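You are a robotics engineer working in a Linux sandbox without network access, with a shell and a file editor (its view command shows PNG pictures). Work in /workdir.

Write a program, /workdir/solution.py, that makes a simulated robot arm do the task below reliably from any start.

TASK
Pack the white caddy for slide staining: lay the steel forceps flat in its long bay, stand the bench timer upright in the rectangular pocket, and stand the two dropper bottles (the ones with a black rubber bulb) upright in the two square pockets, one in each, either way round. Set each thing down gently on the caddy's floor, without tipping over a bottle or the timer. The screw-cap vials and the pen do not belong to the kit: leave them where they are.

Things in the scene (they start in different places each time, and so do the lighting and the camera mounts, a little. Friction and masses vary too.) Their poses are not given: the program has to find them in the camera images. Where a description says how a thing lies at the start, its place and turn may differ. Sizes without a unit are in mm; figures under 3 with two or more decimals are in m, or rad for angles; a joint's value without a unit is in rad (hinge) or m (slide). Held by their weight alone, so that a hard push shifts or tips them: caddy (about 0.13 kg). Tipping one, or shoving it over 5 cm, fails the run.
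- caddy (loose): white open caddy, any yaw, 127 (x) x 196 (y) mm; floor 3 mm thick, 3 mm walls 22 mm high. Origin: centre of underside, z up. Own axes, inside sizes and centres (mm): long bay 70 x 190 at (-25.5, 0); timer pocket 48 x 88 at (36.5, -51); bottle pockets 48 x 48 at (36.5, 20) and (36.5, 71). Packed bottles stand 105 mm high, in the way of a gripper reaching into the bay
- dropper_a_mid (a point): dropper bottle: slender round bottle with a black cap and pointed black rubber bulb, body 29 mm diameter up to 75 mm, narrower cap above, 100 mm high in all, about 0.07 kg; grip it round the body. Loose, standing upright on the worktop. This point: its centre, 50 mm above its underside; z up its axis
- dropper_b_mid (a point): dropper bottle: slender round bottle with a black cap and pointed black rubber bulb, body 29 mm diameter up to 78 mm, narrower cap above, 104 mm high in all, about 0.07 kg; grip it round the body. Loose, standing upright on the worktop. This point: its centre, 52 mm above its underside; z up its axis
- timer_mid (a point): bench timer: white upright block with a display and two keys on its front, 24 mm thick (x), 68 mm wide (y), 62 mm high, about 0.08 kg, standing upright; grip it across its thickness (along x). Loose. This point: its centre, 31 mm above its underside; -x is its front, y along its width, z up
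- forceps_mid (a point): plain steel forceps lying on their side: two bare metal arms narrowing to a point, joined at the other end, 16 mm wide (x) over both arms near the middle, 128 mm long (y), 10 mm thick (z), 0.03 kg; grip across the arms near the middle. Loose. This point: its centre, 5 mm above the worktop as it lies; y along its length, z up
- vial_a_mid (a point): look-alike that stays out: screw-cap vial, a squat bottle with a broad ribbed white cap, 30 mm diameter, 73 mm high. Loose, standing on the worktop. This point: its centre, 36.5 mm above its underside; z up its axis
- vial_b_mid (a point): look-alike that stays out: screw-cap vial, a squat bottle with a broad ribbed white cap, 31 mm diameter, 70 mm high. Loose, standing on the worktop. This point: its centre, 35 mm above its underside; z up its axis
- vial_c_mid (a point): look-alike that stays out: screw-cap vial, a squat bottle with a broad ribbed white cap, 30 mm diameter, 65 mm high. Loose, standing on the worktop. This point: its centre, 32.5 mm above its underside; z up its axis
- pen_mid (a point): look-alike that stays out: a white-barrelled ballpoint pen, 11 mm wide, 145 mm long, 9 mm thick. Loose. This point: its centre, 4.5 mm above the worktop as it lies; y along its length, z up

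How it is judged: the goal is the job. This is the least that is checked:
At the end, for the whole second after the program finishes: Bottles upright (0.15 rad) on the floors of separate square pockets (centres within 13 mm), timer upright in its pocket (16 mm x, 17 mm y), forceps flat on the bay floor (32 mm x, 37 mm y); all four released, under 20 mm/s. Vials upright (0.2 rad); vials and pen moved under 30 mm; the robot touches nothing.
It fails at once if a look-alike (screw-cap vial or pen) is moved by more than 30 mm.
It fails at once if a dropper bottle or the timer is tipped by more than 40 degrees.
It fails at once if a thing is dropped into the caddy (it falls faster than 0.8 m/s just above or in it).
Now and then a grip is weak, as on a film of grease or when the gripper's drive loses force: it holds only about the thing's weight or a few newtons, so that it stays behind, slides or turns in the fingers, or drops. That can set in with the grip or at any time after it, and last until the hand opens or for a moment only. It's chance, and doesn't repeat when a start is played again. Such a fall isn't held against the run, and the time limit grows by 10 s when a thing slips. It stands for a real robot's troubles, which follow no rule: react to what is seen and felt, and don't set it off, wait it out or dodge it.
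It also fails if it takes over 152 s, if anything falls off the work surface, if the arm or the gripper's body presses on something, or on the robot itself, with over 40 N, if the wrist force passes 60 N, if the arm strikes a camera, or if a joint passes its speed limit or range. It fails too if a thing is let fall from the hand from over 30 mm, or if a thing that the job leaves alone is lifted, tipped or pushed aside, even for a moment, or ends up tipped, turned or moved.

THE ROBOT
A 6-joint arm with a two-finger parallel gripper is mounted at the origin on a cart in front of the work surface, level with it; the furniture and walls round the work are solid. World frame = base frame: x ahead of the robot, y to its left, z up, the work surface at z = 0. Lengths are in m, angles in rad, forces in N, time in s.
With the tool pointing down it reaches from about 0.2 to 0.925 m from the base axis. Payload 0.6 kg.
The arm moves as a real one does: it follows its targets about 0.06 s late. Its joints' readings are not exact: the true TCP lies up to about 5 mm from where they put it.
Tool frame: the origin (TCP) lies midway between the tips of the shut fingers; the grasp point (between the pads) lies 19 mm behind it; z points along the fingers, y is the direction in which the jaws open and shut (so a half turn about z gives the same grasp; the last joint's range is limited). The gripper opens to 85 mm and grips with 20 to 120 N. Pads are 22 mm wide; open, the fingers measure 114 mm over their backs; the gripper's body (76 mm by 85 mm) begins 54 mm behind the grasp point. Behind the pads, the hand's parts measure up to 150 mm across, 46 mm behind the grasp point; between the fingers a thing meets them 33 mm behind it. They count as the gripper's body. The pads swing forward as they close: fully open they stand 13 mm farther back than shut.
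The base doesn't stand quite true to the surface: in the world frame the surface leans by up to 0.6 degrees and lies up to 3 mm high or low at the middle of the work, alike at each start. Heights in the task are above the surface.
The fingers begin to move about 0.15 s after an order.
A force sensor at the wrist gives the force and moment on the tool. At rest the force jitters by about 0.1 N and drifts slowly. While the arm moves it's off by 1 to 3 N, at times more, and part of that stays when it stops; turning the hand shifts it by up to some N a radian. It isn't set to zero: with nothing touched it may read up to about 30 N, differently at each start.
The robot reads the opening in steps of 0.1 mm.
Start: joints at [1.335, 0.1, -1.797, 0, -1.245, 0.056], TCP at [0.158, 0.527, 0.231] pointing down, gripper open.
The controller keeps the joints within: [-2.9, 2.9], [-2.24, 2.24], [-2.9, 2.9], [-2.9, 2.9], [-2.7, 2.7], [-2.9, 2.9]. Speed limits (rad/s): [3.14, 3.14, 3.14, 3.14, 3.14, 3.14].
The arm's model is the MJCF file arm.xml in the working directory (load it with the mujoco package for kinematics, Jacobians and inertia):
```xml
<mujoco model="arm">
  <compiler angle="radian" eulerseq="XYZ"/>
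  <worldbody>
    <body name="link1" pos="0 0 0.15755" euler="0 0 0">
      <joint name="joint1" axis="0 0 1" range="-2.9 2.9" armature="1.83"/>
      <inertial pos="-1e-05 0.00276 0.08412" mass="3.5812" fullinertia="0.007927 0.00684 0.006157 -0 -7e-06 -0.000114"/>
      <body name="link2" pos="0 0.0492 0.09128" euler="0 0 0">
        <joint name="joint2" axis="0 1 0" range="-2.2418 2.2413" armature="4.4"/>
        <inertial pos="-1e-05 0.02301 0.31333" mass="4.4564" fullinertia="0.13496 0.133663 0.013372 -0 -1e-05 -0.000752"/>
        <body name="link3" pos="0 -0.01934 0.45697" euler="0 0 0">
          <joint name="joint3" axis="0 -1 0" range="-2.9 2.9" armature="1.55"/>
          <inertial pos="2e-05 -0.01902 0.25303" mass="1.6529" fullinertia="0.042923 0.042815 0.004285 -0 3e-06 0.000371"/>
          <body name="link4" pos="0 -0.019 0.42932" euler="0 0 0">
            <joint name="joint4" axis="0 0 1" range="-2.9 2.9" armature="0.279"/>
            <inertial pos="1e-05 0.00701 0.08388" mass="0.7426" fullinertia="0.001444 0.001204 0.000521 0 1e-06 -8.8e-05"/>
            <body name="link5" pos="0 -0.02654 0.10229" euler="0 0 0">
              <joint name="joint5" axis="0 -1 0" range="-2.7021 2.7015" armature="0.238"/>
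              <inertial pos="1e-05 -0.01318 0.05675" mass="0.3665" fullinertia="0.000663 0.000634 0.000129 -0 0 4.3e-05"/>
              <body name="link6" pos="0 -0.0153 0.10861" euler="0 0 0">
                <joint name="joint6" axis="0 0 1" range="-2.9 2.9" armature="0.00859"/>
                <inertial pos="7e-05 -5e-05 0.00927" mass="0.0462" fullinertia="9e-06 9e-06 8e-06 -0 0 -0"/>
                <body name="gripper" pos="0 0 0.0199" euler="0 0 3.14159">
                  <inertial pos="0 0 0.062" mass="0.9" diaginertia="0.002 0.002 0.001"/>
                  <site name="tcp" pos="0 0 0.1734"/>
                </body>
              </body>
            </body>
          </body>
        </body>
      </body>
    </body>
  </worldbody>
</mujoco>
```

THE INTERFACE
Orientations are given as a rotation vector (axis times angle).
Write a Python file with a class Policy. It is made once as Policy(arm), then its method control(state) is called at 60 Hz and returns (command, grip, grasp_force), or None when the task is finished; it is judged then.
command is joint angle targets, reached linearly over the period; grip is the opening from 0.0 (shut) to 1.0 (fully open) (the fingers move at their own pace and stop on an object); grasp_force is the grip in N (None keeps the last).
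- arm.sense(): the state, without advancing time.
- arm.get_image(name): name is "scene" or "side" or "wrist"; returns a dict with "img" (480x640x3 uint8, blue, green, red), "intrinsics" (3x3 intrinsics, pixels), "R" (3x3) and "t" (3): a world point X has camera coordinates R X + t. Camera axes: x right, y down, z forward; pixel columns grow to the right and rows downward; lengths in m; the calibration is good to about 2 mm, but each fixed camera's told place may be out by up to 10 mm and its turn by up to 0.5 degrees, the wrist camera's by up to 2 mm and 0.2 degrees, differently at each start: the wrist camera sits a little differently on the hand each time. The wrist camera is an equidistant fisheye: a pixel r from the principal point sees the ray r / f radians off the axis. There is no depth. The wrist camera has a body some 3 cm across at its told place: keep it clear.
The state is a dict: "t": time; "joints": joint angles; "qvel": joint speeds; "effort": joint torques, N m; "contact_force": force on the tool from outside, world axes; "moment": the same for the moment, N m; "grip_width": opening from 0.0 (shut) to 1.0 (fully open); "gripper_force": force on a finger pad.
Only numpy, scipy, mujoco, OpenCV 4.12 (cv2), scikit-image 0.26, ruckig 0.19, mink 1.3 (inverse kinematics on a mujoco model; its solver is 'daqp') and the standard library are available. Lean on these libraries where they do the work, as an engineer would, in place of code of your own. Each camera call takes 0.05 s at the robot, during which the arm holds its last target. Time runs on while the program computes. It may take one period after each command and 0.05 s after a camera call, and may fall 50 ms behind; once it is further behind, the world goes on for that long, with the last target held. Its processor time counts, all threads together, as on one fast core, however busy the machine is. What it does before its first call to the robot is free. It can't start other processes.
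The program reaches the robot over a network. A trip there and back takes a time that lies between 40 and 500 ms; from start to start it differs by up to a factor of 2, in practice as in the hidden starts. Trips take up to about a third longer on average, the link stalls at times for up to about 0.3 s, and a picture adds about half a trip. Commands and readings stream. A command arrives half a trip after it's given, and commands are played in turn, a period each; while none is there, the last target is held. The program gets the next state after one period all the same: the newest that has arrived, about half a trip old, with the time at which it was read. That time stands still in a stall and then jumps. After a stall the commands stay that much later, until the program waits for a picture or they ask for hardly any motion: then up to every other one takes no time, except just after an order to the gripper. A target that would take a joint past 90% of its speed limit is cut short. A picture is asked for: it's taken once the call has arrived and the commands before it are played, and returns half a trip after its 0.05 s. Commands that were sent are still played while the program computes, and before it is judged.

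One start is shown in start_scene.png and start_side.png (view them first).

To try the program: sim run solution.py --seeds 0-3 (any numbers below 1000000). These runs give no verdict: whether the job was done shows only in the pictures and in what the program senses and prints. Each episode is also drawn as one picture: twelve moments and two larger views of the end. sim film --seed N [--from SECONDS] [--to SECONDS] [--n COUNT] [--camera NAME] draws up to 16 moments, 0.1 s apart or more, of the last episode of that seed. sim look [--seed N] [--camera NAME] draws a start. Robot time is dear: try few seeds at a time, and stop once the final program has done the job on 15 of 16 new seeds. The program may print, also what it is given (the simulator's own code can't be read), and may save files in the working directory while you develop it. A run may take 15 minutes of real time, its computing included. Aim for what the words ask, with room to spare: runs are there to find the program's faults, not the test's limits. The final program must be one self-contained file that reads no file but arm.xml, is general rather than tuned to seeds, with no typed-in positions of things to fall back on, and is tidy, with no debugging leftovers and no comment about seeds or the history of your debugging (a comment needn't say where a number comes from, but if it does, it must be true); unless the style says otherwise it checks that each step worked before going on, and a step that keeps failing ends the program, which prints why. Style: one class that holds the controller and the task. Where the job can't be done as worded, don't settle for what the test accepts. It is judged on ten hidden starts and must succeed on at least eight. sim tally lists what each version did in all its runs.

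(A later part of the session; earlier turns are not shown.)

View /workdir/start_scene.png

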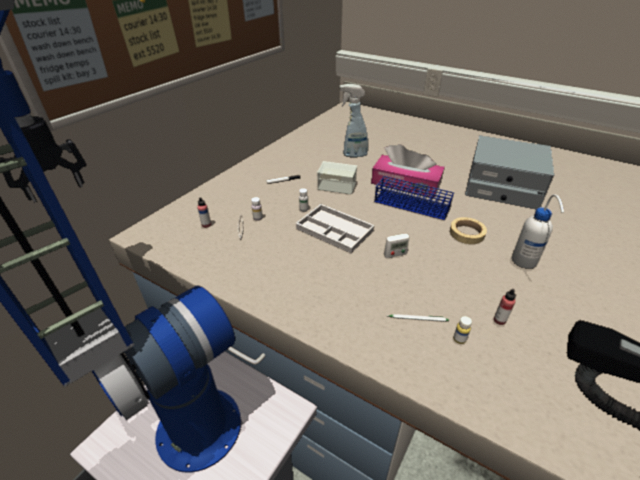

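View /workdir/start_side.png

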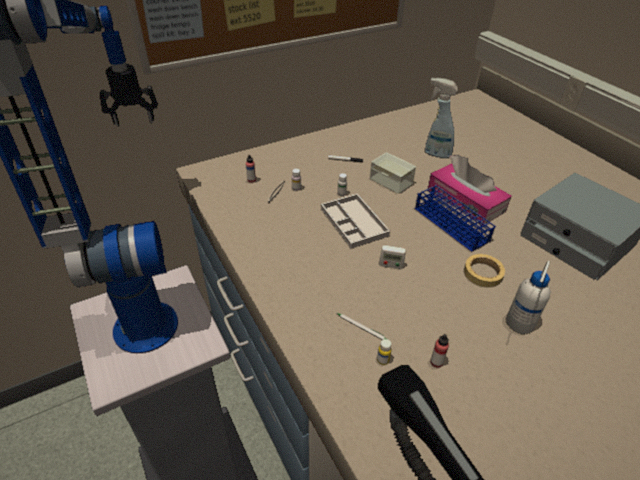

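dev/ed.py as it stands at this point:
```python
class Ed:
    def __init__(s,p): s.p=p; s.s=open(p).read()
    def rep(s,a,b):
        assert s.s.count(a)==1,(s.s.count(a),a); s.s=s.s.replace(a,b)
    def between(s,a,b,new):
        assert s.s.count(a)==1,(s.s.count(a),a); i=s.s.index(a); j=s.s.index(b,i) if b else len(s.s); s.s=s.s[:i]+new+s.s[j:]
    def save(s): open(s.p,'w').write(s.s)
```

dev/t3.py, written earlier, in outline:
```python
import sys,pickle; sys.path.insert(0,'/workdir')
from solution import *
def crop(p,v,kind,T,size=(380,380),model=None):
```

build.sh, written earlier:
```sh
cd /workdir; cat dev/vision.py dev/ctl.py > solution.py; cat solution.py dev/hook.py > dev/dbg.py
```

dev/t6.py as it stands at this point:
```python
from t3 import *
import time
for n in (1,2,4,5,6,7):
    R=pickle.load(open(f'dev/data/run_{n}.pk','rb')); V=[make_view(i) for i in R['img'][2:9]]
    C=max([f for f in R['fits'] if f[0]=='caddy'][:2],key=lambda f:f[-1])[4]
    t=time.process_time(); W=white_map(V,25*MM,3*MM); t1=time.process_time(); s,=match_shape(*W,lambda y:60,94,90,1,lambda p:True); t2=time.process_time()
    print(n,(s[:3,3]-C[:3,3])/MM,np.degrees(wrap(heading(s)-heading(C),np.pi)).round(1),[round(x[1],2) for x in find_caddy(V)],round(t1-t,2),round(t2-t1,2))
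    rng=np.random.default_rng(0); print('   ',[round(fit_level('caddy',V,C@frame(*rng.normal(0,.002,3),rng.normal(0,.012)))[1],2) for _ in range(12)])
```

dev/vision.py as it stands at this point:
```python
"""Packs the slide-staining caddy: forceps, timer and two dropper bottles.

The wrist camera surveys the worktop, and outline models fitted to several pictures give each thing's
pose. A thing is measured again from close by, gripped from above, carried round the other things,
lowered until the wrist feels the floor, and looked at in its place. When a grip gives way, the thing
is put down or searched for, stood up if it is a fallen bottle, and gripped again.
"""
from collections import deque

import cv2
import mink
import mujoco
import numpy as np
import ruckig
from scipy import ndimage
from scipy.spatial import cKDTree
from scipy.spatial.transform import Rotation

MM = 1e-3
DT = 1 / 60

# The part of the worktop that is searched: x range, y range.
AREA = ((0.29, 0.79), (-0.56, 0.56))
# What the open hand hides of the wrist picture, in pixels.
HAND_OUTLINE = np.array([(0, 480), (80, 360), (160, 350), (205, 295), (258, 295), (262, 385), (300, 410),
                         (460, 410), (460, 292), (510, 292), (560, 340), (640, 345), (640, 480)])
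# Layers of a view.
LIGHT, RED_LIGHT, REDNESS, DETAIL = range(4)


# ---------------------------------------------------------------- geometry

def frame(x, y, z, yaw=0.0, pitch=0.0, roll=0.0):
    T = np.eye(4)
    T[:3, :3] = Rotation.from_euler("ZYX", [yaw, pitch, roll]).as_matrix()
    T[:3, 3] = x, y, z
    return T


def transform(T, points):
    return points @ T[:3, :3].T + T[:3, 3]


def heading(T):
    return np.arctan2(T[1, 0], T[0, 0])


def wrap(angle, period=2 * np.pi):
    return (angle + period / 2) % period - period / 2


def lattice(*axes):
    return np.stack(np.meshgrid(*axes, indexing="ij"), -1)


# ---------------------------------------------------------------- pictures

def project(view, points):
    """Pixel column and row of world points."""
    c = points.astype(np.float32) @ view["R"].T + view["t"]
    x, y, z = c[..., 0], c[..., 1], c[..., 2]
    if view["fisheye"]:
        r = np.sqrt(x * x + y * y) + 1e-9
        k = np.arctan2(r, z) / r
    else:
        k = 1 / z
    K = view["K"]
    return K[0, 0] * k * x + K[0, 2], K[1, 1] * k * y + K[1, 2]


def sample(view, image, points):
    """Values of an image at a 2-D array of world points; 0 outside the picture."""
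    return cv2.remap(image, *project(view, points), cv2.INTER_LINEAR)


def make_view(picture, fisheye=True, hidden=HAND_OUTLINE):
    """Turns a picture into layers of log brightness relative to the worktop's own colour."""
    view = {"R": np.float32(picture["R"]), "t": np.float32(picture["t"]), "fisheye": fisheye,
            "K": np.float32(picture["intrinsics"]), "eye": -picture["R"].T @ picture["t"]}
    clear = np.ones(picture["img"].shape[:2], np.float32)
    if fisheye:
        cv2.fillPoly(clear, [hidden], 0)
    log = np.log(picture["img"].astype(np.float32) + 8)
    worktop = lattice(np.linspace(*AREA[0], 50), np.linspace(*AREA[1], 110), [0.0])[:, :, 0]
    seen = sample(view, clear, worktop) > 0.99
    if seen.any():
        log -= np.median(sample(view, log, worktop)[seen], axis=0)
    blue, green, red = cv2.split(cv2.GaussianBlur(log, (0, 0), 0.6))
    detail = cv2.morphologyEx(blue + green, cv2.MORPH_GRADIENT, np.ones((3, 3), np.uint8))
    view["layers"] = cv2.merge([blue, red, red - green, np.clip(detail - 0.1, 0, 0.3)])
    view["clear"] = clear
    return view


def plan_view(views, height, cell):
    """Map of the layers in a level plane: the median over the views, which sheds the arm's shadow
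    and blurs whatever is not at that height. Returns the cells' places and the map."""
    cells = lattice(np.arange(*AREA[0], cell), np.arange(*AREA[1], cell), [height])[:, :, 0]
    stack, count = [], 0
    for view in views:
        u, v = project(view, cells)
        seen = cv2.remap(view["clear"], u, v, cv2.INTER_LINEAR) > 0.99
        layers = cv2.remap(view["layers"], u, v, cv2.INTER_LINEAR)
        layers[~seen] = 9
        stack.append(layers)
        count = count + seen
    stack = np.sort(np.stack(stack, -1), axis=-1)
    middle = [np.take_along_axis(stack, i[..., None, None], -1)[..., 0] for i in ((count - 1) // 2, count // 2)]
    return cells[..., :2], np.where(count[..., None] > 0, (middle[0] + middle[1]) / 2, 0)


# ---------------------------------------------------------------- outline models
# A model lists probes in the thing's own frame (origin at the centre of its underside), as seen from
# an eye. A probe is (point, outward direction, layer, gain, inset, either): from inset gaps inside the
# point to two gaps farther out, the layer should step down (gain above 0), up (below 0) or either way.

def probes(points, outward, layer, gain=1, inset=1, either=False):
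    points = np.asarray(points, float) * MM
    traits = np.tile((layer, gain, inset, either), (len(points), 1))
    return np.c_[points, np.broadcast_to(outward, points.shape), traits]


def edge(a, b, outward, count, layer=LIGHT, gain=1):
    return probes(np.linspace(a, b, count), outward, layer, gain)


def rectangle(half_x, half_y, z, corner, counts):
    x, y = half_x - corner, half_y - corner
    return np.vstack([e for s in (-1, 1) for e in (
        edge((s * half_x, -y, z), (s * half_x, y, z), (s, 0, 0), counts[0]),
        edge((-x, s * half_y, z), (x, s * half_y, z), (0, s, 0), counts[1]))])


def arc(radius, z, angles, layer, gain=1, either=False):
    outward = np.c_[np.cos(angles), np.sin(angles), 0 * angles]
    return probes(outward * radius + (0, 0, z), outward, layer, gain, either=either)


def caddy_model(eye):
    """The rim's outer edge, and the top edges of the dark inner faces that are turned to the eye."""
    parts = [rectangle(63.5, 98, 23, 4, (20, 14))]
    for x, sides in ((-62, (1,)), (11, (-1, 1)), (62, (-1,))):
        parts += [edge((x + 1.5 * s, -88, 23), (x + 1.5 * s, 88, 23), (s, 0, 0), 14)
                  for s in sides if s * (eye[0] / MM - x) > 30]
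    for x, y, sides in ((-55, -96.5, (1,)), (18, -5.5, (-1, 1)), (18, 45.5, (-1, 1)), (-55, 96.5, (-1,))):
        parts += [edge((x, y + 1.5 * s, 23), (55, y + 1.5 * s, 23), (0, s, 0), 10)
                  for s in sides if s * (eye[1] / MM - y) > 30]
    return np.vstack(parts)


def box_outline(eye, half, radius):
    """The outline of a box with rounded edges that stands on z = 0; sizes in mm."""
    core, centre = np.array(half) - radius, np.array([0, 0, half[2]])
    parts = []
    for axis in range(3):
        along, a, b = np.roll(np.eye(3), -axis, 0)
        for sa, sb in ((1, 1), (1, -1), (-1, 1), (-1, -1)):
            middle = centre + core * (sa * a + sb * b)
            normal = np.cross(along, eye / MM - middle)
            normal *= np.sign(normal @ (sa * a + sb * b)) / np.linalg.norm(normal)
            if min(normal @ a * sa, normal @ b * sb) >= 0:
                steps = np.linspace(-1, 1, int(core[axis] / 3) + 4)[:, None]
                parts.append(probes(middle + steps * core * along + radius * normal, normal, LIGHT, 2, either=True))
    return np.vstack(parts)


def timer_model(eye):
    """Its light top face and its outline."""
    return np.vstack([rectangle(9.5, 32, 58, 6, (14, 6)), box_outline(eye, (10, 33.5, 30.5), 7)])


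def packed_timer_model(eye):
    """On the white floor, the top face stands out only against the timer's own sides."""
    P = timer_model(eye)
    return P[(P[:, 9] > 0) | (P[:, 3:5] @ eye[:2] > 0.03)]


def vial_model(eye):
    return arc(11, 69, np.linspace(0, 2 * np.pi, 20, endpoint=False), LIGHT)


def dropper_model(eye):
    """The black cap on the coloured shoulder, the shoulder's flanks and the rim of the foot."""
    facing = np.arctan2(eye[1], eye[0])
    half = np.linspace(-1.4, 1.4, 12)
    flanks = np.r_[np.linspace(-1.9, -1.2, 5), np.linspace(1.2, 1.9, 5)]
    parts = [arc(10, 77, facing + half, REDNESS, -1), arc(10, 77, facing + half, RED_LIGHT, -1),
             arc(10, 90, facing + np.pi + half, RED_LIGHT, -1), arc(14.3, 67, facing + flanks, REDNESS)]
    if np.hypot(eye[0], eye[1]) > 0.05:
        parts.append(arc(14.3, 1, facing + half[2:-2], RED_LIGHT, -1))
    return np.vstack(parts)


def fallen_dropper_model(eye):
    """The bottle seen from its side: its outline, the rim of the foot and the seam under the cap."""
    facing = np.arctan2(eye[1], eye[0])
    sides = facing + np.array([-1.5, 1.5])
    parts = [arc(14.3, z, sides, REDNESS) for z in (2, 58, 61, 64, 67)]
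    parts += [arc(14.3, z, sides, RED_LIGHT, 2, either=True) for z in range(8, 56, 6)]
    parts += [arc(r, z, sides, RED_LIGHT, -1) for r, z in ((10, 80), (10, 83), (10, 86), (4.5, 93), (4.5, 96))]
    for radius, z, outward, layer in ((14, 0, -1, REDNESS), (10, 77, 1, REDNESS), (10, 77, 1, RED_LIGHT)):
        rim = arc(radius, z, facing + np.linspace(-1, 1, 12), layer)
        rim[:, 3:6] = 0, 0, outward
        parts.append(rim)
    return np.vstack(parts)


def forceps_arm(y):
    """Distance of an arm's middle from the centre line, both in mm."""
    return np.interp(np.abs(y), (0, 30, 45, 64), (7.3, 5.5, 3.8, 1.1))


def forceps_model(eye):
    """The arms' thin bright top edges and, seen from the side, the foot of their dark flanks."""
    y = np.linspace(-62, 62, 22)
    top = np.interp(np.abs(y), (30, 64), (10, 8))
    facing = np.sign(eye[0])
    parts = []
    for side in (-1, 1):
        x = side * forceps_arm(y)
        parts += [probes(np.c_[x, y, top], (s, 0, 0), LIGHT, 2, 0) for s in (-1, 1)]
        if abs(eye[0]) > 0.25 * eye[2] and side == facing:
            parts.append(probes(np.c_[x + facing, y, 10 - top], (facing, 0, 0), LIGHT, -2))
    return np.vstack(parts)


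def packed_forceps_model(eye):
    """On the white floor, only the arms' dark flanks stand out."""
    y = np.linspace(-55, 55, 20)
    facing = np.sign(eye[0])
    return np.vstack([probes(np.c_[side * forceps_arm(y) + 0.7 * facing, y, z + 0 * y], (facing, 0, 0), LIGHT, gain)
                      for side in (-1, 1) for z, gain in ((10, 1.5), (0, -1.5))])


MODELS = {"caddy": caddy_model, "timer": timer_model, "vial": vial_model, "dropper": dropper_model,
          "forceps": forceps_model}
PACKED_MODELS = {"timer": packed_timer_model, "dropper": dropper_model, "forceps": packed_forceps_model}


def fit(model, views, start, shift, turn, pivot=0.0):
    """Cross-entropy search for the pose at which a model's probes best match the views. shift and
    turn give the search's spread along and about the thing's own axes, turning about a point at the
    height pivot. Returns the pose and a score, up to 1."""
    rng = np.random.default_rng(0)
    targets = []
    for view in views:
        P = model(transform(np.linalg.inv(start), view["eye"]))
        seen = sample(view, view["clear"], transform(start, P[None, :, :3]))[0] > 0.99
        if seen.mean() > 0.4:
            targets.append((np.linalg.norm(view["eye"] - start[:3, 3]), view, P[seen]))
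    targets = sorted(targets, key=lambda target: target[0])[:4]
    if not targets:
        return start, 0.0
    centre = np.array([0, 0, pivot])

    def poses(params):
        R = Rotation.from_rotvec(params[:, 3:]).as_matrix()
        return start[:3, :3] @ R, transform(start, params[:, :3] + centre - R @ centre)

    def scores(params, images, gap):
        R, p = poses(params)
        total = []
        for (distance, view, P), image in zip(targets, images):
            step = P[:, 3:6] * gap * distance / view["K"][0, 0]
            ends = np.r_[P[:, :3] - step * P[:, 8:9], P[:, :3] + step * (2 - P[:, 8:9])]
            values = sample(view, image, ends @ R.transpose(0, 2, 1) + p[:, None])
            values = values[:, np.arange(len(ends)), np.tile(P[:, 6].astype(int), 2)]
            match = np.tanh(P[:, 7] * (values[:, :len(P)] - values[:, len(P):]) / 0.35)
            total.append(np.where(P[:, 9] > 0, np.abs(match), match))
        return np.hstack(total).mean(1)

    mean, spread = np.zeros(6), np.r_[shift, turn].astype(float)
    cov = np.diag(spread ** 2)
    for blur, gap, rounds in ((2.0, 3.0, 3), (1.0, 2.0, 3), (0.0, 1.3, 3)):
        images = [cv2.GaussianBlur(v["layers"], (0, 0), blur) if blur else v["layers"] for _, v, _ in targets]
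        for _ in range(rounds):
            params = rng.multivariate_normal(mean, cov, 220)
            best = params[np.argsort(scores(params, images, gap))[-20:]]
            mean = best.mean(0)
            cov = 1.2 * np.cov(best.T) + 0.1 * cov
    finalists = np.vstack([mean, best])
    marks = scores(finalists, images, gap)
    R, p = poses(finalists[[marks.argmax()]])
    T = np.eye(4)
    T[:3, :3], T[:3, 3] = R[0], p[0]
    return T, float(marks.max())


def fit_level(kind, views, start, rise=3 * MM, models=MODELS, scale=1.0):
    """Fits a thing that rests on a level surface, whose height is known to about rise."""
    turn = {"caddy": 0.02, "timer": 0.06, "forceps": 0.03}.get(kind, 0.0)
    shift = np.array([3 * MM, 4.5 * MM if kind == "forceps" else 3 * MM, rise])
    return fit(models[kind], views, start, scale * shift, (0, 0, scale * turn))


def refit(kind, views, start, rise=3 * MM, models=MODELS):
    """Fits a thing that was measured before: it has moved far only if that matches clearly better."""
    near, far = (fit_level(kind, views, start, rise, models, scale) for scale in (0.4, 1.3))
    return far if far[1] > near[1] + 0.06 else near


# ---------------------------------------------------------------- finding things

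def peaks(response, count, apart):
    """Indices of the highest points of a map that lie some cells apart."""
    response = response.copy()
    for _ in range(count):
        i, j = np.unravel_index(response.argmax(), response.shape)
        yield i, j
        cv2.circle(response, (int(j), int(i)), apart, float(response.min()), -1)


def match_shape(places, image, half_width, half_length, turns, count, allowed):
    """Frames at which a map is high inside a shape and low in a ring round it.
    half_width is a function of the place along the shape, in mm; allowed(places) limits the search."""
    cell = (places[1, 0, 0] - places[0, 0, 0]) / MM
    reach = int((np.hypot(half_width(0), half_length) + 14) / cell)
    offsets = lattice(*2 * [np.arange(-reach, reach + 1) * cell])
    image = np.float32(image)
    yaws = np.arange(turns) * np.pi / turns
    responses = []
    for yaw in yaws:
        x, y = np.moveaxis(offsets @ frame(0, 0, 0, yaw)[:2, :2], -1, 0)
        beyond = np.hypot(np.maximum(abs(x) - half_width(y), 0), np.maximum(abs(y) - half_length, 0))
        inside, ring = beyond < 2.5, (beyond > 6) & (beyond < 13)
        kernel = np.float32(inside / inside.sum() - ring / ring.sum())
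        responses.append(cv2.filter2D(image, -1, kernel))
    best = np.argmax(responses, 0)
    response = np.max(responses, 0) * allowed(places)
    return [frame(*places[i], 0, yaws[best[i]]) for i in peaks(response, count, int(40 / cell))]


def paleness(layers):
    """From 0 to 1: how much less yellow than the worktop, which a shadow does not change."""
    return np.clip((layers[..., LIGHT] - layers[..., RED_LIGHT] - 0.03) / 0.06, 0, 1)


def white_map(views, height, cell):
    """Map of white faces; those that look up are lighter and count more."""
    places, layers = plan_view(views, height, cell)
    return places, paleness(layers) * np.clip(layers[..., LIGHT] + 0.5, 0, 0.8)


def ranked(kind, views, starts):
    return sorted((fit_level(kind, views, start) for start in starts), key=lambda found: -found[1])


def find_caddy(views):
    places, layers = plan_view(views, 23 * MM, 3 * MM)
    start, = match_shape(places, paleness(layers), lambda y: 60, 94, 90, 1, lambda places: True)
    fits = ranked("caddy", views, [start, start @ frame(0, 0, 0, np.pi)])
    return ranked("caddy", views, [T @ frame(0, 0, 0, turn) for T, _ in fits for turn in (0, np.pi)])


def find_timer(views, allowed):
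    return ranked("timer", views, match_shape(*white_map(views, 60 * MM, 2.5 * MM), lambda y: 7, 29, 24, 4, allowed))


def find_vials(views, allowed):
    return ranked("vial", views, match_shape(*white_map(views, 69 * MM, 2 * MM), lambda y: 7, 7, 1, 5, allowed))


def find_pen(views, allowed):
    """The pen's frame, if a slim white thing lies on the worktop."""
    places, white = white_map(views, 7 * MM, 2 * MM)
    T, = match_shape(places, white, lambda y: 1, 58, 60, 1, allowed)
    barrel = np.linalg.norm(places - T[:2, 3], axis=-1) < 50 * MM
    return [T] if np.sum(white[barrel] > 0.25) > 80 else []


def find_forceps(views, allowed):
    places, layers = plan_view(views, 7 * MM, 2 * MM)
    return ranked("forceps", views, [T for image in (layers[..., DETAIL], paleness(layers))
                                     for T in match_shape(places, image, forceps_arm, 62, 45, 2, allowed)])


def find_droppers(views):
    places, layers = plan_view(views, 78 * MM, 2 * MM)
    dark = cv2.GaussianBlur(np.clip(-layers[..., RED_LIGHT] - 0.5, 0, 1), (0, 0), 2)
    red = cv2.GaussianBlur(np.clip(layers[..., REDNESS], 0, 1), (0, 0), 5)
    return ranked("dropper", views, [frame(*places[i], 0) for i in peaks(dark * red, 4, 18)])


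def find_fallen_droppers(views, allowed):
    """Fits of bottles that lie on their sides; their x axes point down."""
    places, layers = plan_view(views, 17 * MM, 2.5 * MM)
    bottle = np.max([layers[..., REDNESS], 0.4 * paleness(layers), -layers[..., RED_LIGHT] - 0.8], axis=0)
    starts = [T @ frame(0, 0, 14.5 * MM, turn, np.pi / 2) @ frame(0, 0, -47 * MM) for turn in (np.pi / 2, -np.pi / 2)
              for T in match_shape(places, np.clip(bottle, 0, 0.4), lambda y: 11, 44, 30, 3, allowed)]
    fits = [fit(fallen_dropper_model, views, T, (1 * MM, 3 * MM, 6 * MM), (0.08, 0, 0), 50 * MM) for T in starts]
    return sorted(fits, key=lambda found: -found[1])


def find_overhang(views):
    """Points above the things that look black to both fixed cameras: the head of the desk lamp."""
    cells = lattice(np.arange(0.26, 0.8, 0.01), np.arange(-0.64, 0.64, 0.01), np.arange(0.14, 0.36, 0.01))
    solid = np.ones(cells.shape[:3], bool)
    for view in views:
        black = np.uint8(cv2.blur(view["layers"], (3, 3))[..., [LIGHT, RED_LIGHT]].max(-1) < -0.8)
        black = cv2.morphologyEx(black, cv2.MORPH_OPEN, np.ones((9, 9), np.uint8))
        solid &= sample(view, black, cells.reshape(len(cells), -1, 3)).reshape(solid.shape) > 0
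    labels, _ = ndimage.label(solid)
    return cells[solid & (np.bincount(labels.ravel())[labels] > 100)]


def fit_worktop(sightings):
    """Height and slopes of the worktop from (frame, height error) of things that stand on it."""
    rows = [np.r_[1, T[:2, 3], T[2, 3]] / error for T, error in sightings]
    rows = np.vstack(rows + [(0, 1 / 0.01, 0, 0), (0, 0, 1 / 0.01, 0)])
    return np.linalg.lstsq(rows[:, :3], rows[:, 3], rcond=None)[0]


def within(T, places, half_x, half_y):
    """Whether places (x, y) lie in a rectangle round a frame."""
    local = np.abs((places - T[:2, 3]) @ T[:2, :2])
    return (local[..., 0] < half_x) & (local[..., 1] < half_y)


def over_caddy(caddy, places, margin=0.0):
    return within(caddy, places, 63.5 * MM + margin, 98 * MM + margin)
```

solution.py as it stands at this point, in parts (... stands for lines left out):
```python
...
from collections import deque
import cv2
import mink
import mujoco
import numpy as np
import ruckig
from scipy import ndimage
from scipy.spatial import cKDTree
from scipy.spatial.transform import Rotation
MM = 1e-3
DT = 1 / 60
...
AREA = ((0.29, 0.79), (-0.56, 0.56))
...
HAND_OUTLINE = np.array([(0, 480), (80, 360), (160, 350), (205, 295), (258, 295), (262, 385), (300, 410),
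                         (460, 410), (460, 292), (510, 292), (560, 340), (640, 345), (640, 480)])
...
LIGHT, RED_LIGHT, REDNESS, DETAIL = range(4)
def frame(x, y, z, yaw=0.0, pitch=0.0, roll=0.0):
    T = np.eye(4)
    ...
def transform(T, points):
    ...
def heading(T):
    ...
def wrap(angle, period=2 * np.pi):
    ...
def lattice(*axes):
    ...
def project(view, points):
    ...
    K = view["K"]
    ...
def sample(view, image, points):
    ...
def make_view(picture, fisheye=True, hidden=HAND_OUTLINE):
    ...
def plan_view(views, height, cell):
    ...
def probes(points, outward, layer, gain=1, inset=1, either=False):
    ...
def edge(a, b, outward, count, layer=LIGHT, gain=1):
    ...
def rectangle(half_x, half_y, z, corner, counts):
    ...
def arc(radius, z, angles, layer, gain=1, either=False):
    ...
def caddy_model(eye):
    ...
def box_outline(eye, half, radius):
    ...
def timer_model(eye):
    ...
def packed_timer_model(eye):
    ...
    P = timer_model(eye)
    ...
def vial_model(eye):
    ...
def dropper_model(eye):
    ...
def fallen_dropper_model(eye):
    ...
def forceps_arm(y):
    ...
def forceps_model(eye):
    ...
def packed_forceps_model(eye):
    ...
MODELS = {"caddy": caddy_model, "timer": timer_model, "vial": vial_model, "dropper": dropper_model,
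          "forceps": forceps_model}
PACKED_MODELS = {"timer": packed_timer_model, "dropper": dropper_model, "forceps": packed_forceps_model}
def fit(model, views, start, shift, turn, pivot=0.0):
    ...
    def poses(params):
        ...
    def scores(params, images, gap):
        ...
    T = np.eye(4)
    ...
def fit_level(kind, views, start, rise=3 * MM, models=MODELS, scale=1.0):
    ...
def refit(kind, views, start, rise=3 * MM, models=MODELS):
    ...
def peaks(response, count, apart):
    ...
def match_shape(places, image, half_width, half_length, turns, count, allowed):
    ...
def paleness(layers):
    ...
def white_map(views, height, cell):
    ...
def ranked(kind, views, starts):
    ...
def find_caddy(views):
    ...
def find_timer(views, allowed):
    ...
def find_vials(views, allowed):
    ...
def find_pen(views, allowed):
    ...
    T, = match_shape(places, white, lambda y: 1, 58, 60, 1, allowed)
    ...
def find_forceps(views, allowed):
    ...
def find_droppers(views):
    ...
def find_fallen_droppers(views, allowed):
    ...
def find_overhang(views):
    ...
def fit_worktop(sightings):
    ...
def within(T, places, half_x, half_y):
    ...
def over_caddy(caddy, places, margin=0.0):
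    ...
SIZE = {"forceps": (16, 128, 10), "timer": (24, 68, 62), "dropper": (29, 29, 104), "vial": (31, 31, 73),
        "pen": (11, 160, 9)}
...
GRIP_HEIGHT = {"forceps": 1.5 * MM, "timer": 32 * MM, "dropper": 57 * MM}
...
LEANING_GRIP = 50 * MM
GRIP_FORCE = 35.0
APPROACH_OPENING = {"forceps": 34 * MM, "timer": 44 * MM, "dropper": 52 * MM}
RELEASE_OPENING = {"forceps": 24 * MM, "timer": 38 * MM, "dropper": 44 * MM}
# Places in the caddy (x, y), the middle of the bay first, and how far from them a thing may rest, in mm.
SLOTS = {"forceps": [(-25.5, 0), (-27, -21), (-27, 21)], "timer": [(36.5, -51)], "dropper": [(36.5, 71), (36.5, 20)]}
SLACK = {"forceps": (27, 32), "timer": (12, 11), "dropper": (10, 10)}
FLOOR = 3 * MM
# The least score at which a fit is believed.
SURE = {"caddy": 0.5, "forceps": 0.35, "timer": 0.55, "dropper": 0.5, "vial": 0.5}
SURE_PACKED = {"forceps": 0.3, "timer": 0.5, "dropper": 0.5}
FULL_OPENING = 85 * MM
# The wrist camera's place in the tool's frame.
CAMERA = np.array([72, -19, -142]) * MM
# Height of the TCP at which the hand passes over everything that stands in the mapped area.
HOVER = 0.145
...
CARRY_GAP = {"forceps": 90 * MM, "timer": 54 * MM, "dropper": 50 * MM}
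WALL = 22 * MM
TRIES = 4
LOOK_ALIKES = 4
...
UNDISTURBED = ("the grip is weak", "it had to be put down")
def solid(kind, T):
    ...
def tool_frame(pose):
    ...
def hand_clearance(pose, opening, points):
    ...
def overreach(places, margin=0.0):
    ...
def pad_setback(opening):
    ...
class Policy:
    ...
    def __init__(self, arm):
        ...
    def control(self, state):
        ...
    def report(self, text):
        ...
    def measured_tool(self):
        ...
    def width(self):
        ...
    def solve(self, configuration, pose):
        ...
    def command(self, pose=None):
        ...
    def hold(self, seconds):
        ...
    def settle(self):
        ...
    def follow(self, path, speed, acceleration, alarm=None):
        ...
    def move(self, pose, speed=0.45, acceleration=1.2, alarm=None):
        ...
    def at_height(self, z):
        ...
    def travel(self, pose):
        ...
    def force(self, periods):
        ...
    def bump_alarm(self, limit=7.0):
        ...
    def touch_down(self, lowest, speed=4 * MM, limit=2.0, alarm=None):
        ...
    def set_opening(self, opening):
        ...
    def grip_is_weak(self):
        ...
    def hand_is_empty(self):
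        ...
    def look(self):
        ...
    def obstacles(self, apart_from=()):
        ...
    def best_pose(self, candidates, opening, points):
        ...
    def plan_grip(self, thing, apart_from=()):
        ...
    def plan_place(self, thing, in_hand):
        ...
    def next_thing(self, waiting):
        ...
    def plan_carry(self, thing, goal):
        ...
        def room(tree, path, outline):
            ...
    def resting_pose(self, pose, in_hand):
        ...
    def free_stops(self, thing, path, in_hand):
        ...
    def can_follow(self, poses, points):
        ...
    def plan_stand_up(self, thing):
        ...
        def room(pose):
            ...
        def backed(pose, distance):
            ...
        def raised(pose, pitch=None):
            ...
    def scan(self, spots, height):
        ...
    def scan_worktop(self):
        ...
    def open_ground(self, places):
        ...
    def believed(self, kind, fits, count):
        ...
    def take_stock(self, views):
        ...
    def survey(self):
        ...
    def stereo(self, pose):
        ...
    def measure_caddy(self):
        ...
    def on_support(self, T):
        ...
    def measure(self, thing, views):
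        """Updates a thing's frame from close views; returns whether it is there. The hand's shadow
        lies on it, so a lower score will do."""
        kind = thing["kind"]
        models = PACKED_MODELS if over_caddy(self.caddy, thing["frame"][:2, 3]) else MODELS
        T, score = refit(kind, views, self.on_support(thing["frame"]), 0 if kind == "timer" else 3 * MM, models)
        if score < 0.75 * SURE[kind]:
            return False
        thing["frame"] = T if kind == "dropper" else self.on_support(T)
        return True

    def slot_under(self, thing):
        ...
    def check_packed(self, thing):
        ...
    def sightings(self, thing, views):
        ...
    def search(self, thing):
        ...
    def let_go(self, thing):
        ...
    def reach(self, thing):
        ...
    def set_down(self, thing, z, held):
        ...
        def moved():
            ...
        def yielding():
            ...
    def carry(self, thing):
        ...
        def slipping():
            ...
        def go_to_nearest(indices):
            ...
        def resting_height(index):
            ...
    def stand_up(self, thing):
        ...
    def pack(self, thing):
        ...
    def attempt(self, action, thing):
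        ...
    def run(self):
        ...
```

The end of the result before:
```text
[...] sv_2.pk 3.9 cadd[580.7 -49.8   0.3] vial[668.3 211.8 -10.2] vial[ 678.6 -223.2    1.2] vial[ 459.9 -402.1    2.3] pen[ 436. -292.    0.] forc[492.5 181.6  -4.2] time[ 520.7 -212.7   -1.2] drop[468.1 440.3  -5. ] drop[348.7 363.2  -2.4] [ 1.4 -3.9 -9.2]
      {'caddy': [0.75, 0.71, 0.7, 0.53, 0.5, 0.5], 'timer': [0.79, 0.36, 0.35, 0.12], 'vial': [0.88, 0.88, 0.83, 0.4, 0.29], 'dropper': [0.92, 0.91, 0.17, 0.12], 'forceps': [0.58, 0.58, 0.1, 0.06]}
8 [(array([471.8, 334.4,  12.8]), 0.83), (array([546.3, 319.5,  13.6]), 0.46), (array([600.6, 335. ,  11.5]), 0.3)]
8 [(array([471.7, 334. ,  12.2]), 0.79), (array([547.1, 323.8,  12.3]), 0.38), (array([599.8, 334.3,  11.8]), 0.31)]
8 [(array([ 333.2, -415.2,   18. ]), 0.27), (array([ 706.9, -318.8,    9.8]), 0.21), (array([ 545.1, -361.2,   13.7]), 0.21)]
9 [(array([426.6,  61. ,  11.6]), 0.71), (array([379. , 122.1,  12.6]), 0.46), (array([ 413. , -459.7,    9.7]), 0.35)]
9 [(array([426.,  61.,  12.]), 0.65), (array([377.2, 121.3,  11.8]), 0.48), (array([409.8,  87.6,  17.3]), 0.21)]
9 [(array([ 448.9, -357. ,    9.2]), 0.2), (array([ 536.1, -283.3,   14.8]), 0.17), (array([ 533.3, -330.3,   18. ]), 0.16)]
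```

```bash
cd /workdir/dev; python - <<'E'
from ed import Ed
e=Ed('ctl.py'); e.rep('{"caddy": 0.5, "forceps": 0.35, "timer": 0.55,','{"caddy": 0.45, "forceps": 0.35, "timer": 0.5,')
e.rep('if score < 0.75 * SURE[kind]','if score < 0.8 * SURE[kind]'); e.save()
E
cd ..; sh dev/build.sh; for s in 104 105 106; do sim run dev/dbg.py --seeds $s; done
```

```text
seed 104: ran (93.69 s, 4.28 s of it while the program computed)
  peaks (forces smoothed over 0.04 s; joint_speed as a share of its limit): {'wrist_N': 10.61, 'joint_speed': 0.39}
  printed:
       9.5 s  survey caddy[543.7 -13.2  -0.2] vial[628.9 236.5  -7.4] vial[576.2 351.7  -2.8] vial[475.4 392.   -0.6] pen[ 392. -286.    0.] forceps[331.9 301.3   4.2] timer[ 500.8 -318.7    5.7] dropper[ 542.5 -242.1    2.5] dropper[ 632.9 -312.9    0.6]
       scores [('cadd', 0.55), ('cadd', 0.71), ('cadd', 0.71), ('cadd', 0.55), ('cadd', 0.55), ('cadd', 0.71), ('time', 0.66), ('time', 0.26), ('time', 0.3), ('time', 0.29), ('vial', 0.82), ('vial', 0.81), ('vial', 0.86), ('vial', 0.35), ('vial', 0.15), ('forc', 0.47), ('forc', 0.1), ('forc', 0.06), ('forc', 0.09), ('drop', 0.79), ('drop', 0.79), ('drop', 0.15), ('drop', 0.06)]
          fit caddy 0.74 at [544.1 -12.4   0.4] moved [0.3 0.7 0.6] -0.0
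      15.4 s  reach forceps room 116
          fit forceps 0.64 at [329.9 304.5  -2.3] moved [-2.1  3.1 -3.3] 1.2
      34.5 s  landed 0.1 held 13.6 width 13.6 force 37.1
          fit forceps 0.91 at [561.6   5.7   3.4] moved [-0.6  0.2  0. ] 0.3
      38.0 s  forceps: packed, (0.3, -0.6) mm from the middle of its place
      38.0 s  reach timer room 36
          fit timer 0.60 at [ 503.1 -319.1    2.5] moved [ 2.3 -0.3  0. ] 0.7
      53.6 s  landed -0.0 held 20.2 width 20.2 force 39.1
          fit timer 0.55 at [480.9  -1.6   3.4] moved [-1.3  0.1  0. ] 0.1
      57.2 s  timer: packed, (0.9, -1.0) mm from the middle of its place
      57.2 s  reach dropper room 72
          fit dropper 0.85 at [ 542.8 -240.8    1.9] moved [0.3 1.3 0.4] 0.0
      70.2 s  landed 0.3 held 27.9 width 27.9 force 34.9
          fit dropper 0.88 at [568.3 -88.9   3.4] moved [ 0.4 -0.2  0. ] 0.0
      73.5 s  dropper 1: packed, (-0.1, 0.5) mm from the middle of its place
      73.5 s  reach dropper room 116
          fit dropper 0.83 at [ 633.6 -310.6   -0.5] moved [ 0.7  2.2 -1.4] 0.0
      88.8 s  landed -2.7 held 27.9 width 27.9 force 35.1
          fit dropper 0.80 at [532.9 -52.9   3.4] moved [ 0.9 -0.6  0. ] 0.0
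      92.1 s  dropper 2: packed, (-0.2, 1.0) mm from the middle of its place
    saved 12
seed 104 drawn, picture: /workdir/pics/film_30_104.png
1 run
seed 105: ran (93.97 s, 3.38 s of it while the program computed)
  peaks (forces smoothed over 0.04 s; joint_speed as a share of its limit): {'wrist_N': 8.77, 'joint_speed': 0.5}
  printed:
       9.1 s  survey caddy[524.1 134.7   1.3] vial[658.  226.9   0.3] vial[ 422.5 -379.7    3.9] vial[ 559.8 -366.6   -3.6] pen[418. 208.   0.] forceps[ 506.1 -301.5    3.7] timer[321.8 319.8  -1.8] dropper[ 643.5 -231.5    2.3] dropper[605.9 339.8  -4. ]
       scores [('cadd', 0.71), ('cadd', 0.5), ('cadd', 0.7), ('cadd', 0.5), ('cadd', 0.5), ('cadd', 0.71), ('time', 0.77), ('time', 0.27), ('time', 0.3), ('time', 0.32), ('vial', 0.8), ('vial', 0.89), ('vial', 0.8), ('vial', 0.37), ('vial', 0.18), ('forc', 0.61), ('forc', 0.56), ('forc', 0.09), ('forc', 0.1), ('drop', 0.94), ('drop', 0.91), ('drop', 0.17), ('drop', 0.09)]
          fit caddy 0.81 at [524.8 134.9  -0.6] moved [ 0.7  0.2 -1.9] 0.1
      14.3 s  reach forceps room 17
          fit forceps 0.71 at [ 506.1 -301.6    2.1] moved [-0.  -0.1 -0.7] 0.2
      31.9 s  landed 0.5 held 13.8 width 13.8 force 37.1
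          fit forceps 0.95 at [501.9 135.3   2.4] moved [2.5 1.3 0. ] 3.7
      35.3 s  forceps: packed, (2.6, 1.2) mm from the middle of its place
      35.3 s  reach timer room 89
          fit timer 0.70 at [322.9 320.4   0. ] moved [1.1 0.6 0. ] -1.5
      50.9 s  landed 1.4 held 20.2 width 20.2 force 37.9
          fit timer 0.77 at [565.7  84.    2.4] moved [ 2.6 -1.1  0. ] 1.3
      54.2 s  timer: packed, (2.6, -1.2) mm from the middle of its place
      54.2 s  reach dropper room 116
          fit dropper 0.91 at [ 643.4 -230.1    2.2] moved [-0.1  1.4  0.3] 0.0
      70.7 s  landed -0.3 held 27.9 width 27.9 force 35.1
          fit dropper 0.95 at [560.7 207.5   2.4] moved [1.8 0.5 0. ] 0.0
      73.9 s  dropper 1: packed, (1.8, 0.4) mm from the middle of its place
      73.9 s  reach dropper room 58
          fit dropper 0.92 at [606.6 340.4  -4.5] moved [ 0.7  0.6 -3.4] 0.0
      88.8 s  landed -2.9 held 27.9 width 27.9 force 34.7
          fit dropper 0.82 at [562.2 156.9   2.4] moved [1.5 0.8 0. ] 0.0
      92.4 s  dropper 2: packed, (1.6, 0.8) mm from the middle of its place
    saved 13
seed 105 drawn, picture: /workdir/pics/film_31_105.png
1 run
seed 106: ran (104.28 s, 5.09 s of it while the program computed)
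  peaks (forces smoothed over 0.04 s; joint_speed as a share of its limit): {'wrist_N': 8.33, 'joint_speed': 0.41}
  printed:
       9.3 s  survey caddy[618.   72.8  -1.1] vial[ 565.6 -362.5   -2.3] vial[ 471.5 -390.     4.1] vial[592.5 361.1   0.1] pen[434. 216.   0.] forceps[ 403.2 -158.7   -1.3] timer[ 534.2 -110.4   -0.8] dropper[596.9 284.1  -1.7] dropper[399.7 367.8  -3.2]
       scores [('cadd', 0.52), ('cadd', 0.68), ('cadd', 0.68), ('cadd', 0.51), ('cadd', 0.52), ('cadd', 0.69), ('time', 0.58), ('time', 0.32), ('time', 0.31), ('time', 0.35), ('vial', 0.83), ('vial', 0.8), ('vial', 0.81), ('vial', 0.41), ('vial', 0.29), ('forc', 0.5), ('forc', 0.2), ('forc', 0.06), ('forc', 0.11), ('drop', 0.8), ('drop', 0.7), ('drop', 0.14), ('drop', 0.09)]
          fit caddy 0.80 at [618.9  73.2   0.2] moved [1.  0.4 1.3] -0.1
      15.7 s  reach forceps room 58
          fit forceps 0.71 at [ 405.5 -159.2    1.5] moved [ 2.3 -0.6  2.2] 1.6
      30.9 s  landed 2.8 held 13.6 width 13.5 force 39.1
          fit forceps 0.48 at [596.4  83.7   3.2] moved [2.3 4.5 0. ] -1.1
      34.3 s  forceps: packed, (1.1, 4.9) mm from the middle of its place
      34.3 s  reach timer room 87
          fit timer 0.50 at [ 533.7 -109.3   -0.6] moved [-0.5  1.1  0. ] -1.7
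      39.9 s  the grip on the timer gives way
      40.7 s  landed 1.0 held 20.3 width 21.2 force 13.9
      42.3 s  timer: it had to be put down
      42.3 s  reach timer room 85
          fit timer 0.44 at [ 534.5 -110.7   -0.6] moved [ 0.8 -1.4  0. ] 1.2
      55.5 s  landed -2.1 held 20.3 width 20.3 force 38.9
          fit timer 0.60 at [643.4  16.2   3.2] moved [1.  1.1 0. ] -1.2
      58.8 s  timer: packed, (0.7, 1.3) mm from the middle of its place
      58.8 s  reach dropper room 43
          fit dropper 0.87 at [597.6 284.6  -1.7] moved [0.7 0.5 0.1] 0.0
      64.3 s  the grip on the dropper 1 gives way
      66.4 s  landed -0.2 held 27.9 width 28.5 force 11.1
      67.8 s  dropper 1: it had to be put down
      67.8 s  reach dropper room 42
          fit dropper 0.87 at [598.2 284.2  -1.2] moved [ 0.6 -0.4  0.6] 0.0
      80.1 s  landed -0.9 held 27.9 width 27.9 force 34.9
          fit dropper 0.82 at [671.7 134.3   3.2] moved [0.5 0.6 0. ] 0.0
      83.2 s  dropper 1: packed, (0.4, 0.7) mm from the middle of its place
      83.2 s  reach dropper room 56
          fit dropper 0.82 at [399.5 366.7  -4.1] moved [-0.2 -1.1 -1.6] 0.0
      99.5 s  landed -3.5 held 27.9 width 27.9 force 35.0
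          fit dropper 0.68 at [659.8  84.6   3.2] moved [0.7 0.5 0. ] 0.0
     102.7 s  dropper 2: packed, (0.5, 0.6) mm from the middle of its place
    saved 14
seed 106 drawn, picture: /workdir/pics/film_32_106.png
1 run
```

```bash
cd /workdir/dev; cat > t9.py <<'E'
from t3 import *
res={k:[] for k in('survey','surveyF','close','closeF','packed','packedF','shift')}; O=[]
for n in (5,6,7,9,10,12,13,14):
    R=pickle.load(open(f'dev/data/run_{n}.pk','rb')); I=R['img']; V=lambda k,nv:[make_view(p) for p in I[k-nv:k]]
    p=Policy(None); S=V(9,7); p.caddy=max([f for f in R['fits'] if f[0]=='caddy' and f[1]==11],key=lambda f:f[-1])[4]
    F=find_timer(S,p.open_ground); res['survey'].append(F[0][1]); res['surveyF'].append(F[1][1]); seen=set()
    for kind,k,nv,start,T,s in R['fits']:
        if nv!=2 or (kind,k) in seen: continue
        seen.add((kind,k)); ins=over_caddy(p.caddy,T[:2,3])
        if kind=='timer':
            W=V(k,2); T2,s2=refit('timer',W,start,0,PACKED_MODELS if ins else MODELS); res['packed' if ins else 'close'].append(s2)
            res['shift'].append(np.linalg.norm(T2[:2,3]-T[:2,3])*1e3)
            if not ins: res['closeF'].append(max(refit('timer',W,start@frame(a,0,0),0)[1] for a in(-.03,.03)))
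            if n>=12: O+=[crop(q,v,kind,T2,(320,320),(PACKED_MODELS if ins else MODELS)[kind]) for q,v in zip(I[k-2:k],W)]
        if kind=='forceps' and ins: res['packedF'].append(refit('timer',V(k,2),p.caddy@frame(.0365,-.051,.003),0,PACKED_MODELS)[1])
for k,v in res.items(): print(k,np.round(v,2).tolist())
tile(O,6)
E
python - <<'E'
from ed import Ed
e=Ed('vision.py')
e.rep('REDNESS, DETAIL = range(4)','REDNESS, PALENESS, DETAIL = range(5)')
e.rep('cv2.merge([blue, red, red - green, np.clip','cv2.merge([blue, red, red - green, blue - red, np.clip')
e.rep('(layers[..., LIGHT] - layers[..., RED_LIGHT] - 0.03)','(layers[..., PALENESS] - 0.03)')
e.between('def timer_model','def vial_model','''def timer_edges(eye):
    """The outline, and the rounded edges at which the light top turns into the sides that face the eye."""
    top = rectangle(9, 31.5, 58, 6, (30, 8))
    top = top[top[:, 3:5] @ eye[:2] > 0.03]
    top[:, 3:6] *= 2.5
    return box_outline(eye, (10, 33.5, 30.5), 7), top


def timer_model(eye):
    """On the worktop, its outline also shows by its colour."""
    outline, top = timer_edges(eye)
    return np.vstack([outline, top, probes(outline[:, :3] / MM, 1.5 * outline[:, 3:6], PALENESS, 4)])


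def packed_timer_model(eye):
    return np.vstack(timer_edges(eye))


''')
e.save()
E
cd ..; sh dev/build.sh; python dev/t9.py
```

View /workdir/m.png

```text
survey [0.84, 0.73, 0.78, 0.78, 0.78, 0.71, 0.81, 0.66]
surveyF [0.27, 0.32, 0.38, 0.37, 0.37, 0.32, 0.36, 0.37]
close [0.66, 0.63, 0.7, 0.71, 0.7, 0.71, 0.63, 0.69, 0.58, 0.46]
closeF [0.26, 0.09, 0.21, 0.14, 0.12, 0.13, 0.08, 0.11, 0.26, 0.11]
packed [0.74, 0.75, 0.73, 0.73, 0.74, 0.66, 0.83, 0.73]
packedF [0.53, 0.46, 0.48, 0.47, 0.43, 0.37, 0.54, 0.44]
shift [0.98, 1.8, 0.48, 2.13, 0.25, 1.48, 0.47, 0.68, 0.29, 0.39, 0.29, 0.15, 0.6, 0.17, 0.75, 0.23, 0.58, 1.11]
```

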